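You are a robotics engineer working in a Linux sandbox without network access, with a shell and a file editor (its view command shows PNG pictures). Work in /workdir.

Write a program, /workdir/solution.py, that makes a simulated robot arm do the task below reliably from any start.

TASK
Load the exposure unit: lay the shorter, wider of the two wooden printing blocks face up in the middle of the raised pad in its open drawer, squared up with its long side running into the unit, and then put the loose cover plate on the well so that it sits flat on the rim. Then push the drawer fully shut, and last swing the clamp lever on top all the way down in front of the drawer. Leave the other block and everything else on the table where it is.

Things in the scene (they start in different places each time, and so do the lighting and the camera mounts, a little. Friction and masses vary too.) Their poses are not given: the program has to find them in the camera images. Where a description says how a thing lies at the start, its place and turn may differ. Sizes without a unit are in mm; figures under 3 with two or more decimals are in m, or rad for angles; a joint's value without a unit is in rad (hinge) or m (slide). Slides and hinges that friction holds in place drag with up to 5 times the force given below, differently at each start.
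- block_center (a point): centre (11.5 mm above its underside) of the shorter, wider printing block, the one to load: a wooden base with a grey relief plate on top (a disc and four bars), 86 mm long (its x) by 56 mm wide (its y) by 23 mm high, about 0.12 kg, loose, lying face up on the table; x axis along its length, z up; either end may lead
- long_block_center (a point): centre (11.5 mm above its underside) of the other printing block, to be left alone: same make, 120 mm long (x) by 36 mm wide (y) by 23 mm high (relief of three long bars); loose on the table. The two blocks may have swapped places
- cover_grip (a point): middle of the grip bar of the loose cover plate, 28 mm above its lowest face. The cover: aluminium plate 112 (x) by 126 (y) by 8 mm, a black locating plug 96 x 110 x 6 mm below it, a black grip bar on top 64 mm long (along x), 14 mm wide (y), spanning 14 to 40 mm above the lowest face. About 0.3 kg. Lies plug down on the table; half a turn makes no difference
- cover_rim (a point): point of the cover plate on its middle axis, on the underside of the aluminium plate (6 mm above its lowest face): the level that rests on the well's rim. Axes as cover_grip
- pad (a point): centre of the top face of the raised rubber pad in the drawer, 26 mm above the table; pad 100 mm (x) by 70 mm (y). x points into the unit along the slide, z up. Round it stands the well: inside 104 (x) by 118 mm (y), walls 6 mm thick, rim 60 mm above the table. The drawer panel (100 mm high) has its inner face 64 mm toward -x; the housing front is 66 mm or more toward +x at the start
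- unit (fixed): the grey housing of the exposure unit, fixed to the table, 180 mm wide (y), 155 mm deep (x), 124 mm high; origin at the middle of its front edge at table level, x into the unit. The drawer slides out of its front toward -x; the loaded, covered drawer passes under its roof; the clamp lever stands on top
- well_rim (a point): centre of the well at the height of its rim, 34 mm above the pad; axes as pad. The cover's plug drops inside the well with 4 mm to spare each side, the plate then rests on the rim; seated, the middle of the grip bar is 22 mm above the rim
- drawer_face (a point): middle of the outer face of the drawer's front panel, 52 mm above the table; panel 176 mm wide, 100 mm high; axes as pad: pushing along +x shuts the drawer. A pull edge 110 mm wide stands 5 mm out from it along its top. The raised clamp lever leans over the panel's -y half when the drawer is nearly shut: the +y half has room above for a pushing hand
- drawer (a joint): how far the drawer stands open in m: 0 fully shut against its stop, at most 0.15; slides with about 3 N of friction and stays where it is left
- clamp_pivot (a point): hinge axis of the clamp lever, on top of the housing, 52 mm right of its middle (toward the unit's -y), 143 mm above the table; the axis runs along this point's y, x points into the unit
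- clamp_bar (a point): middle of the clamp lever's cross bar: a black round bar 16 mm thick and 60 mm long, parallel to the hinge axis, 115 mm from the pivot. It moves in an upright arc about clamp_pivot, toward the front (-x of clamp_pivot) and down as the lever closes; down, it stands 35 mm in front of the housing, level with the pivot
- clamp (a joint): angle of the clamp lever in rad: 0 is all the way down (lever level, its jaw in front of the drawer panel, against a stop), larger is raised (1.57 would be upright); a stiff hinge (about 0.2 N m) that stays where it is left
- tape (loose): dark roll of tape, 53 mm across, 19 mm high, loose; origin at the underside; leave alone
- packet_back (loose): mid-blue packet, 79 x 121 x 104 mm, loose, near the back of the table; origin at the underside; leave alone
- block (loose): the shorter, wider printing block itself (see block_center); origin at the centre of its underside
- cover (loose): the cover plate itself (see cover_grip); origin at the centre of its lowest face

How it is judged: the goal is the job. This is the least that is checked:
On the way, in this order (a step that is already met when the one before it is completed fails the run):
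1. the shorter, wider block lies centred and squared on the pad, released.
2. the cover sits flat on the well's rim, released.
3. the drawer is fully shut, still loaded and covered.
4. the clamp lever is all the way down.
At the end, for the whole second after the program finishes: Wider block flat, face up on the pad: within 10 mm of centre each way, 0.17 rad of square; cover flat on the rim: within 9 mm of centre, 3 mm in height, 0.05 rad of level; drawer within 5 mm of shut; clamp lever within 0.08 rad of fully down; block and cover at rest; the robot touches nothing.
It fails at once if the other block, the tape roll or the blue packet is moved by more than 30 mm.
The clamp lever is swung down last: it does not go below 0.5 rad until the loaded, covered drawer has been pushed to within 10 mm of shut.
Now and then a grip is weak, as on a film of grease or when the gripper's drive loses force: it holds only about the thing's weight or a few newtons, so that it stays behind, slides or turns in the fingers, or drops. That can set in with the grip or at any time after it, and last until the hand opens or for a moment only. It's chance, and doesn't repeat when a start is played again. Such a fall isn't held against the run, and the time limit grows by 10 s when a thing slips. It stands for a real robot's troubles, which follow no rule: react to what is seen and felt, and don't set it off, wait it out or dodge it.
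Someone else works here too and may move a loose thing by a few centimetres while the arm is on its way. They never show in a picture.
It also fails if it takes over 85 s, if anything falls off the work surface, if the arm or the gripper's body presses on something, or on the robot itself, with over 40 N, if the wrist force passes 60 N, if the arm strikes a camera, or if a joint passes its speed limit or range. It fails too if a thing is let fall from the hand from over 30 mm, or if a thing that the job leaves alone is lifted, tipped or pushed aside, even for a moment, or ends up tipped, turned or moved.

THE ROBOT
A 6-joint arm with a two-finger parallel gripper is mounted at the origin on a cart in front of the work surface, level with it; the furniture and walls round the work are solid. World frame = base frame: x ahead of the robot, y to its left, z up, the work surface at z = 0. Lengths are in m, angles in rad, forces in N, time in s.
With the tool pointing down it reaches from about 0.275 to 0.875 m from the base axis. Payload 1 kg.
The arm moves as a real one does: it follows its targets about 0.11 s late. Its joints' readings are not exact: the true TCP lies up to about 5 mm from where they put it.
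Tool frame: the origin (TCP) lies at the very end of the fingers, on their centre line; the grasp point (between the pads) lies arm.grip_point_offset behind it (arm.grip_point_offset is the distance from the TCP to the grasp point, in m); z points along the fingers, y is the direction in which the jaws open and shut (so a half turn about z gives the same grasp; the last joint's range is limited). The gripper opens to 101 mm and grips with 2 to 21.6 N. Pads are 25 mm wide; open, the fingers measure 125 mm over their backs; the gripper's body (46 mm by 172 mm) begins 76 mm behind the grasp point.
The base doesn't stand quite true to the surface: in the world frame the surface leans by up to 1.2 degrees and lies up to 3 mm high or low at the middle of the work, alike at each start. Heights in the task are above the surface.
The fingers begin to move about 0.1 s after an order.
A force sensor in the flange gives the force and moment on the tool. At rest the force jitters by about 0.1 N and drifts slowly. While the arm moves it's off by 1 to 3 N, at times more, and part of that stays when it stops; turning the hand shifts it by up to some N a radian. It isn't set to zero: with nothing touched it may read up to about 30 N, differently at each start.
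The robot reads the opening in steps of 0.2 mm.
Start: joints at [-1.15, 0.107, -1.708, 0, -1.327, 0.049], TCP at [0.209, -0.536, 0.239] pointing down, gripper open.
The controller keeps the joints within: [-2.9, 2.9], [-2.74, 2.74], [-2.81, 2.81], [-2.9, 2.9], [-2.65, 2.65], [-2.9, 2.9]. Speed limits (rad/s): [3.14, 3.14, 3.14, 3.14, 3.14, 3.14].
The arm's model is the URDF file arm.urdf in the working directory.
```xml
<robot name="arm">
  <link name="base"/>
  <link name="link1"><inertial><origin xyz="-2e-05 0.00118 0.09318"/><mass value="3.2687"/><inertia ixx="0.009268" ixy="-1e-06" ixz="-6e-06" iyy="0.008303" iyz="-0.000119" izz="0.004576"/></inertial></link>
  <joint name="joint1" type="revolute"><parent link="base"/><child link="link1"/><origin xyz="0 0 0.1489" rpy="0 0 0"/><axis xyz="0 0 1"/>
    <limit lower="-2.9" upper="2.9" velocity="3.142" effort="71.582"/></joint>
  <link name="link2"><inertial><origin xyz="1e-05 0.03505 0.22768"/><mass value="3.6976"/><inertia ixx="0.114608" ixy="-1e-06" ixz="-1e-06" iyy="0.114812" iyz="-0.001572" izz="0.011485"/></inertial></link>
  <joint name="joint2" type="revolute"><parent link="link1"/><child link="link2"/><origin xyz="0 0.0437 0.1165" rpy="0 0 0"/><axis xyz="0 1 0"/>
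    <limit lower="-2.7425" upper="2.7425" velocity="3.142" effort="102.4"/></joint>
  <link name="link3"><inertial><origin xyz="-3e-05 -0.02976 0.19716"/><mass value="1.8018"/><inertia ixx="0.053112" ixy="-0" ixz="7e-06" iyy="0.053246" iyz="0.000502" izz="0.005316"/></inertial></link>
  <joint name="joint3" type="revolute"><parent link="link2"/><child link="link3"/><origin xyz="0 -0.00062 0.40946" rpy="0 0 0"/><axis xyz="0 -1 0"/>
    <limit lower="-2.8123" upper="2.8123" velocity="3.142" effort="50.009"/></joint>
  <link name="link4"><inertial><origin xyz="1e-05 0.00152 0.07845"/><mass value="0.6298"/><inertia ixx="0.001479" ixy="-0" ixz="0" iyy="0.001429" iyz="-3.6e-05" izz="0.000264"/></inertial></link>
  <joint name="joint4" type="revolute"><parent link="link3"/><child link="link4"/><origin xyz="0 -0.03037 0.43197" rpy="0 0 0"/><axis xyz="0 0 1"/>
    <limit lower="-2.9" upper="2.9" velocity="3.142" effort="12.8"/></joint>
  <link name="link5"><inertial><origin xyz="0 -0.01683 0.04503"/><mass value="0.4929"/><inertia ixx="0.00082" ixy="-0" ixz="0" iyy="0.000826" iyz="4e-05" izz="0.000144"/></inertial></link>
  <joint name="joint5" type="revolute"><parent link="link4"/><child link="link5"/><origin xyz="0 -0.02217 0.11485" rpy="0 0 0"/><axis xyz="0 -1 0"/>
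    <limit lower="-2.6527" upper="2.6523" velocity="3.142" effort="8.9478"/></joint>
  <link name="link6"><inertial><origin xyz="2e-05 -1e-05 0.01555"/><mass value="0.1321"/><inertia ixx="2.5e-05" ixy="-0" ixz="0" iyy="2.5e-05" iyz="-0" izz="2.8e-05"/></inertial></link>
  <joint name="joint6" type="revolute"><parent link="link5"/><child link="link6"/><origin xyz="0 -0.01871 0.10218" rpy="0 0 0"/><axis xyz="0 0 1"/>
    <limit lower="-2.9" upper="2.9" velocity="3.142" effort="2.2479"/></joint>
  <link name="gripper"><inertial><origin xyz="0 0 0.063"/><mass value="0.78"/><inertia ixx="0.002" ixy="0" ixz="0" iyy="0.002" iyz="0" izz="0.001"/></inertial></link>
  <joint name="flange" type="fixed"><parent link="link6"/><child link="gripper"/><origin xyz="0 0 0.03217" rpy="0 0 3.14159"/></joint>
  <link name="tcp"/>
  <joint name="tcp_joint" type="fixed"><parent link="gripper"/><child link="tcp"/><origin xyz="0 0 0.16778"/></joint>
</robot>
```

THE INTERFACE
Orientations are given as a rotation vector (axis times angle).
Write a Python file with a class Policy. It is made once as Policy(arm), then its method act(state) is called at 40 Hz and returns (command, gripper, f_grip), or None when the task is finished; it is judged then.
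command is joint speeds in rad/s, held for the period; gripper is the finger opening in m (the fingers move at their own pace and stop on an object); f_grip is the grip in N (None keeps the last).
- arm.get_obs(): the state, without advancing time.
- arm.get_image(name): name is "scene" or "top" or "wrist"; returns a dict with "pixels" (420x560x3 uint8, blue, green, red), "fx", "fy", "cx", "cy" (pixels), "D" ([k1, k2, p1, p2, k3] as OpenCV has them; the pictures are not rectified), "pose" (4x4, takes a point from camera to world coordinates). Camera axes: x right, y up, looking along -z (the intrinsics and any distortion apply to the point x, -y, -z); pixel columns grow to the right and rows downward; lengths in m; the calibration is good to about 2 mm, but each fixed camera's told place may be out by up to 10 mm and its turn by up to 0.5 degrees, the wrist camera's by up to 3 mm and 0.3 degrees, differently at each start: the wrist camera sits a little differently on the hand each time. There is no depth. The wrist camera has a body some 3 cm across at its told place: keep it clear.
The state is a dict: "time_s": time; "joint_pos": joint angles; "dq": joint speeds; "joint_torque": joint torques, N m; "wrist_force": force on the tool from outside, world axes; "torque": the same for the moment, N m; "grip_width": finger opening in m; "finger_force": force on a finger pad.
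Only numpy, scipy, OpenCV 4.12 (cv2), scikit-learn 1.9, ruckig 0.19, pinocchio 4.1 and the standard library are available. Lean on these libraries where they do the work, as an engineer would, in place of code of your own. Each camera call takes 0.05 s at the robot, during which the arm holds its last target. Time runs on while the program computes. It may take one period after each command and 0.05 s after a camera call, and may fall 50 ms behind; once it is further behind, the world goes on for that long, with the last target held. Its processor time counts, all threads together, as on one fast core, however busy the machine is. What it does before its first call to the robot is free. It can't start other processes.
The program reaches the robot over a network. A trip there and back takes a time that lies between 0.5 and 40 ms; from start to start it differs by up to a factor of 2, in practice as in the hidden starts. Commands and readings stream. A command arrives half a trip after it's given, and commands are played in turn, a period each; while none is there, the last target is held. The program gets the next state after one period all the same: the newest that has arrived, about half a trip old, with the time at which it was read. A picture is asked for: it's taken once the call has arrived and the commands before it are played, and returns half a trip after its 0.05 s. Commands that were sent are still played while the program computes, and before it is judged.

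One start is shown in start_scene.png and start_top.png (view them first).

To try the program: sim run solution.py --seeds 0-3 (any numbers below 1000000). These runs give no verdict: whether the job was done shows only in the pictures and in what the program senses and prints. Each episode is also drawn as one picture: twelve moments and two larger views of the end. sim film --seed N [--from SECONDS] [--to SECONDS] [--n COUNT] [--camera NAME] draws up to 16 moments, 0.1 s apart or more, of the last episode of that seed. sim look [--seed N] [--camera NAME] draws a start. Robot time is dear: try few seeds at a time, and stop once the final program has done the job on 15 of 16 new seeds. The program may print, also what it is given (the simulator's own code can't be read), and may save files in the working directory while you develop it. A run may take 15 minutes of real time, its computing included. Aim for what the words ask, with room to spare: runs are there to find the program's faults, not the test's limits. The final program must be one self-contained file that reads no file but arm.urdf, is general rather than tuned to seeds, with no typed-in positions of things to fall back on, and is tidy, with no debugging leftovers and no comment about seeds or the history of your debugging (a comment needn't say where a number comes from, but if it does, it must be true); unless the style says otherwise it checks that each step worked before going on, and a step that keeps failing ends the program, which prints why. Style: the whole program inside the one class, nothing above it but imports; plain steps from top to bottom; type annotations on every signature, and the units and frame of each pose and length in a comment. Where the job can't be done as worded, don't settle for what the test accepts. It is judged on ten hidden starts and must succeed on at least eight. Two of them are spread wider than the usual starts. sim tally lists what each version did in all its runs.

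View /workdir/start_scene.png

View /workdir/start_top.png

```bash
cd /workdir; ls -la; sim --help; cat arm.urdf | head -50; nproc; python -V
```

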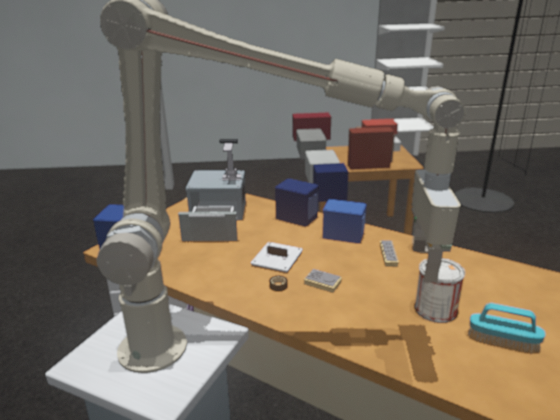

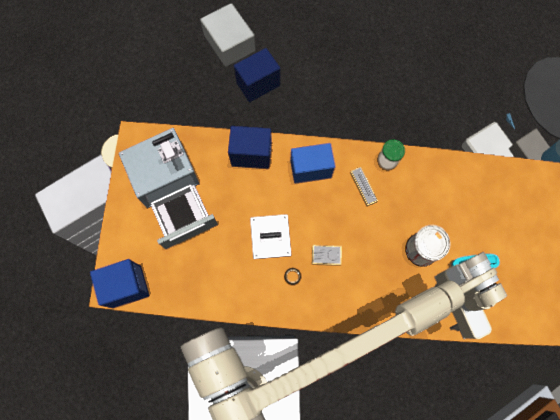

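```text
total 656
drwxr-xr-x  3 agent agent   4096 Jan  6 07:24 .
drwxr-xr-x 23 root  root    4096 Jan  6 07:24 ..
-rw-r--r--  1 agent agent   3043 Jan  1  1970 arm.urdf
drwxr-xr-x  2 agent agent   4096 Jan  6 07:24 pics
-rw-r--r--  1 agent agent 283569 Jan  1  1970 start_scene.png
-rw-r--r--  1 agent agent 364726 Jan  1  1970 start_top.png
usage: sim [-h] {run,look,film,tally} ...

positional arguments:
  {run,look,film,tally}

options:
  -h, --help            show this help message and exit
<robot name="arm">
  <link name="base"/>
  <link name="link1"><inertial><origin xyz="-2e-05 0.00118 0.09318"/><mass value="3.2687"/><inertia ixx="0.009268" ixy="-1e-06" ixz="-6e-06" iyy="0.008303" iyz="-0.000119" izz="0.004576"/></inertial></link>
  <joint name="joint1" type="revolute"><parent link="base"/><child link="link1"/><origin xyz="0 0 0.1489" rpy="0 0 0"/><axis xyz="0 0 1"/>
    <limit lower="-2.9" upper="2.9" velocity="3.142" effort="71.582"/></joint>
  <link name="link2"><inertial><origin xyz="1e-05 0.03505 0.22768"/><mass value="3.6976"/><inertia ixx="0.114608" ixy="-1e-06" ixz="-1e-06" iyy="0.114812" iyz="-0.001572" izz="0.011485"/></inertial></link>
  <joint name="joint2" type="revolute"><parent link="link1"/><child link="link2"/><origin xyz="0 0.0437 0.1165" rpy="0 0 0"/><axis xyz="0 1 0"/>
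    <limit lower="-2.7425" upper="2.7425" velocity="3.142" effort="102.4"/></joint>
  <link name="link3"><inertial><origin xyz="-3e-05 -0.02976 0.19716"/><mass value="1.8018"/><inertia ixx="0.053112" ixy="-0" ixz="7e-06" iyy="0.053246" iyz="0.000502" izz="0.005316"/></inertial></link>
  <joint name="joint3" type="revolute"><parent link="link2"/><child link="link3"/><origin xyz="0 -0.00062 0.40946" rpy="0 0 0"/><axis xyz="0 -1 0"/>
    <limit lower="-2.8123" upper="2.8123" velocity="3.142" effort="50.009"/></joint>
  <link name="link4"><inertial><origin xyz="1e-05 0.00152 0.07845"/><mass value="0.6298"/><inertia ixx="0.001479" ixy="-0" ixz="0" iyy="0.001429" iyz="-3.6e-05" izz="0.000264"/></inertial></link>
  <joint name="joint4" type="revolute"><parent link="link3"/><child link="link4"/><origin xyz="0 -0.03037 0.43197" rpy="0 0 0"/><axis xyz="0 0 1"/>
    <limit lower="-2.9" upper="2.9" velocity="3.142" effort="12.8"/></joint>
  <link name="link5"><inertial><origin xyz="0 -0.01683 0.04503"/><mass value="0.4929"/><inertia ixx="0.00082" ixy="-0" ixz="0" iyy="0.000826" iyz="4e-05" izz="0.000144"/></inertial></link>
  <joint name="joint5" type="revolute"><parent link="link4"/><child link="link5"/><origin xyz="0 -0.02217 0.11485" rpy="0 0 0"/><axis xyz="0 -1 0"/>
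    <limit lower="-2.6527" upper="2.6523" velocity="3.142" effort="8.9478"/></joint>
  <link name="link6"><inertial><origin xyz="2e-05 -1e-05 0.01555"/><mass value="0.1321"/><inertia ixx="2.5e-05" ixy="-0" ixz="0" iyy="2.5e-05" iyz="-0" izz="2.8e-05"/></inertial></link>
  <joint name="joint6" type="revolute"><parent link="link5"/><child link="link6"/><origin xyz="0 -0.01871 0.10218" rpy="0 0 0"/><axis xyz="0 0 1"/>
    <limit lower="-2.9" upper="2.9" velocity="3.142" effort="2.2479"/></joint>
  <link name="gripper"><inertial><origin xyz="0 0 0.063"/><mass value="0.78"/><inertia ixx="0.002" ixy="0" ixz="0" iyy="0.002" iyz="0" izz="0.001"/></inertial></link>
  <joint name="flange" type="fixed"><parent link="link6"/><child link="gripper"/><origin xyz="0 0 0.03217" rpy="0 0 3.14159"/></joint>
  <link name="tcp"/>
  <joint name="tcp_joint" type="fixed"><parent link="gripper"/><child link="tcp"/><origin xyz="0 0 0.16778"/></joint>
</robot>4
Python 3.13.15
```

```bash
cd /workdir; sim run --help; sim look --help; sim film --help; sim tally; ls pics; for s in 0 1 2 3 4 5 6 7; do sim look --seed $s --camera top; done
```

```text
usage: sim run [-h] [--seeds SEEDS] [--film] program

positional arguments:
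  program

options:
  -h, --help     show this help message and exit
  --seeds SEEDS
  --film
usage: sim look [-h] [--seed SEED] [--camera CAMERA]

options:
  -h, --help       show this help message and exit
  --seed SEED
  --camera CAMERA
usage: sim film [-h] [--seed SEED] [--from START] [--to STOP] [--n N]
                [--camera CAMERA]

options:
  -h, --help       show this help message and exit
  --seed SEED
  --from START
  --to STOP
  --n N
  --camera CAMERA
no runs yet
picture: /workdir/pics/look_1.png
picture: /workdir/pics/look_2.png
picture: /workdir/pics/look_3.png
picture: /workdir/pics/look_4.png
picture: /workdir/pics/look_5.png
picture: /workdir/pics/look_6.png
picture: /workdir/pics/look_7.png
picture: /workdir/pics/look_8.png
```

```bash
cd /workdir; python -c "
import cv2,numpy as np
im=[cv2.imread(f'pics/look_{i}.png') for i in range(1,9)]
print(im[0].shape)
cv2.imwrite('m.png',np.vstack([np.hstack(im[0:3]),np.hstack(im[3:6]),np.hstack(im[6:8]+[im[0]*0])]))"; sim look --seed 0 --camera wrist;  sim look --seed 1
```

View /workdir/m.png

```text
(420, 560, 3)
picture: /workdir/pics/look_9.png
picture: /workdir/pics/look_10.png
```

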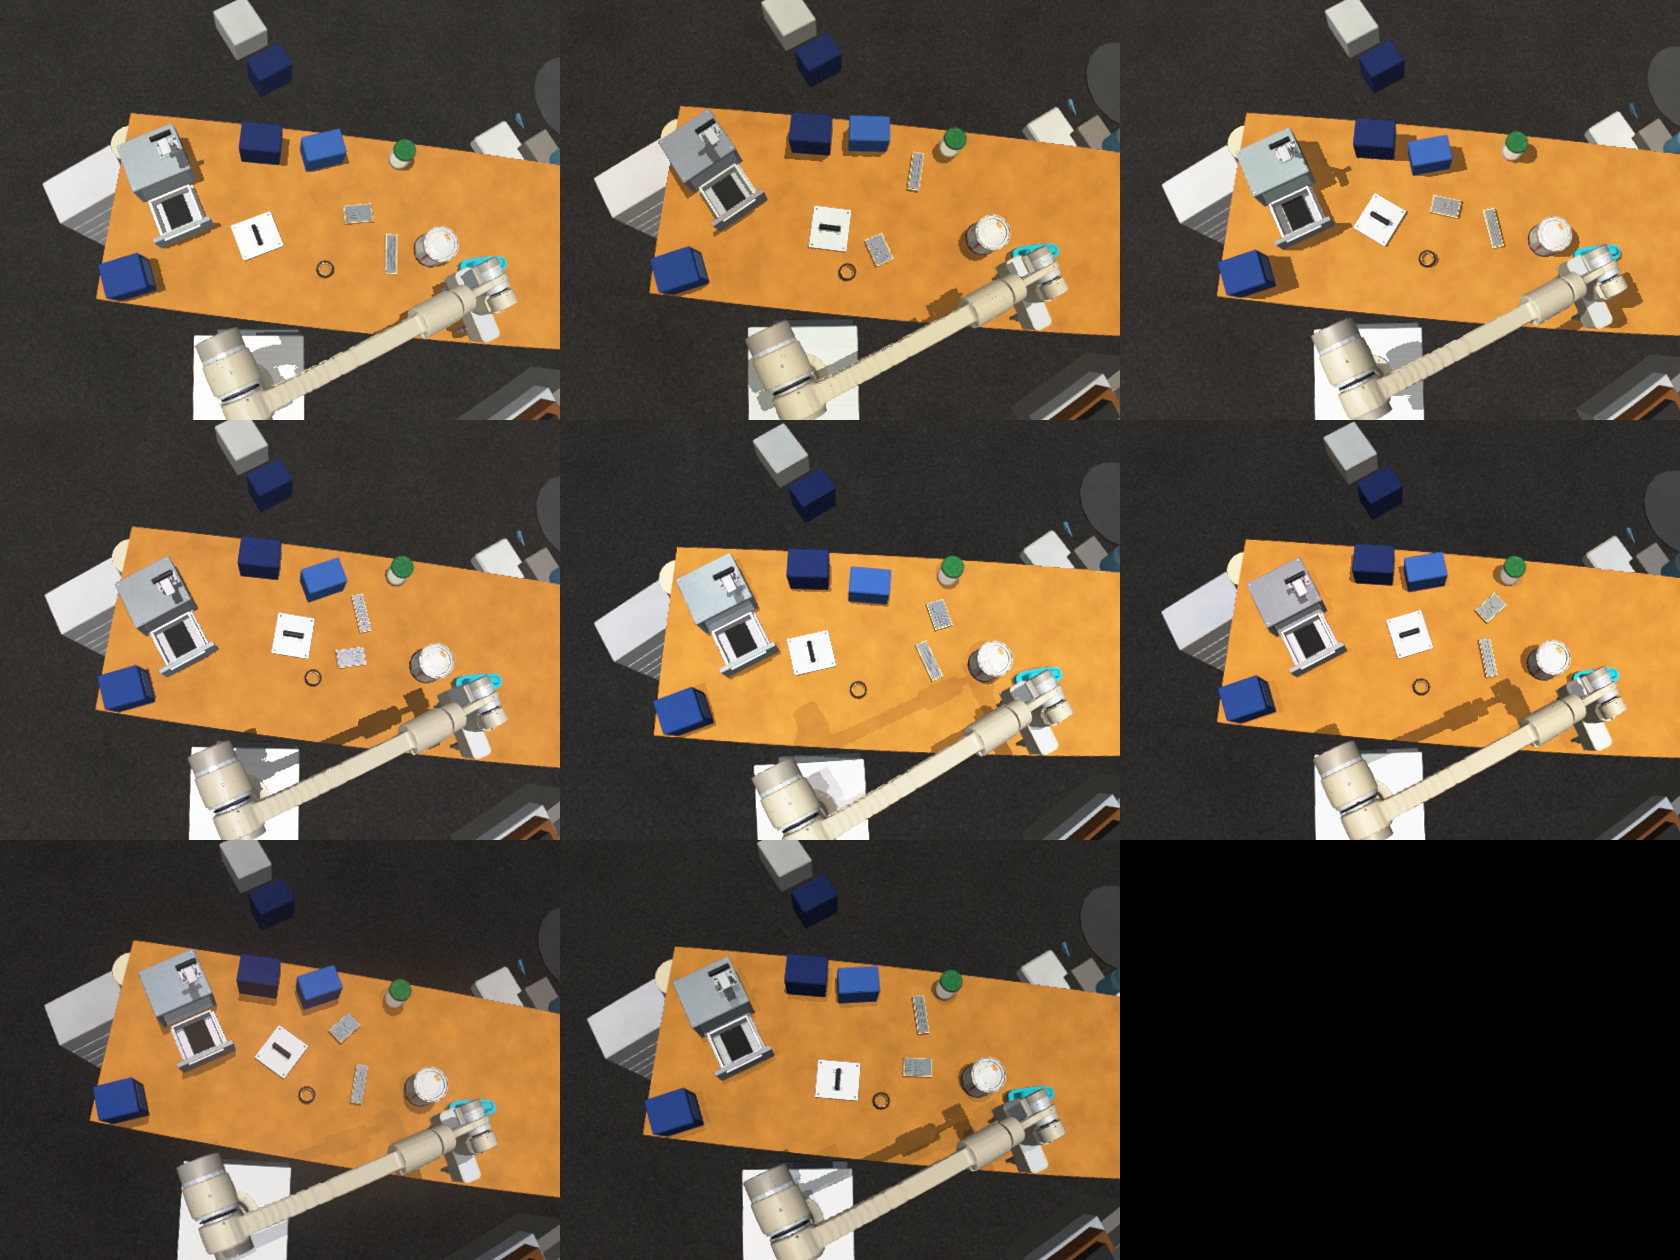

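View /workdir/pics/look_9.png

```bash
cd /workdir; mkdir -p d; cat > p0.py <<'E'
import numpy as np, pickle, time, pinocchio as pin
class Policy:
    def __init__(s, arm):
        s.arm=arm; s.n=0
        print([a for a in dir(arm) if not a.startswith('__')], arm.grip_point_offset)
    def act(s, st):
        np.set_printoptions(precision=4,suppress=True)
        print(st)
        m=pin.buildModelFromUrdf('arm.urdf'); d=m.createData()
        pin.framesForwardKinematics(m,d,np.array(st['joint_pos'])); T=d.oMf[m.getFrameId('tcp')].homogeneous
        print(T)
        o={}
        for c in ['top','scene','wrist']:
            im=s.arm.get_image(c); o[c]=im
            print(c,{k:v for k,v in im.items() if k!='pixels'})
        print(np.linalg.inv(T)@np.array(o['wrist']['pose']))
        pickle.dump(o,open('d/start.pkl','wb'))
        return None
E
sim run p0.py --seeds 0; ls d
```

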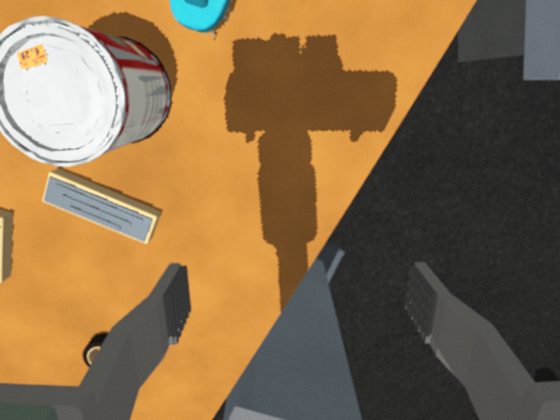

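```text
seed 0: ran (1.47 s)
  peaks (forces smoothed over 0.04 s; joint_speed as a share of its limit): {'wrist_N': 0.54, 'joint_speed': 0.01}
  printed:
    ['MotionError', 'get_image', 'get_obs', 'grip_point_offset'] 0.0115
    {'time_s': 0.0, 'joint_pos': array([-1.1499,  0.1164, -1.7219,  0.0027, -1.3267,  0.049 ]), 'dq': array([ 0.0006,  0.0132, -0.0198,  0.0028, -0.0072,  0.0005]), 'joint_torque': array([ -0.3553, -16.4685,  13.605 ,  -0.6367,  -0.0859,   0.0054]), 'wrist_force': array([  3.6378,   6.3829, -10.6524]), 'torque': array([ 0.1997, -0.0239,  0.0553]), 'finger_force': 0.0, 'grip_width': 0.100788}
    [[ 0.3627 -0.9319 -0.0072  0.207 ]
     [-0.9316 -0.3627  0.0224 -0.5294]
     [-0.0235 -0.0014 -0.9997  0.2254]
     [ 0.      0.      0.      1.    ]]
    top {'fx': 520.6905297286647, 'fy': 520.6905297286647, 'cx': 277.27743099282145, 'cy': 214.3620364862432, 'D': array([-0.198,  0.   ,  0.   ,  0.   ,  0.   ]), 'pose': array([[-0.0066,  0.974 , -0.2265,  0.1584],
           [-1.    , -0.0075, -0.0033, -0.09  ],
           [-0.0049,  0.2265,  0.974 ,  1.5356],
           [ 0.    ,  0.    ,  0.    ,  1.    ]])}
    scene {'fx': 484.381162076942, 'fy': 484.381162076942, 'cx': 281.60438308151333, 'cy': 210.38719471750096, 'D': array([0.0389, 0.    , 0.    , 0.    , 0.    ]), 'pose': array([[ 0.4379,  0.3887, -0.8106, -0.6295],
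           [-0.8985,  0.1573, -0.4099, -0.6652],
           [-0.0319,  0.9078,  0.4181,  0.7202],
           [ 0.    ,  0.    ,  0.    ,  1.    ]])}
    wrist {'fx': 357.3924962318354, 'fy': 357.3924962318354, 'cx': 283.1302933725434, 'cy': 209.22352378232705, 'D': array([-0.0564,  0.    ,  0.    ,  0.    ,  0.    ]), 'pose': array([[-0.9315,  0.3434,  0.1203,  0.244 ],
           [-0.3638, -0.8773, -0.313 , -0.6095],
           [-0.002 , -0.3353,  0.9421,  0.3706],
           [ 0.    ,  0.    ,  0.    ,  1.    ]])}
    [[ 0.0012  0.9497  0.3131  0.0845]
     [ 1.     -0.0013  0.0001 -0.0057]
     [ 0.0005  0.3131 -0.9497 -0.1472]
     [ 0.      0.      0.      1.    ]]
1 run
start.pkl
```

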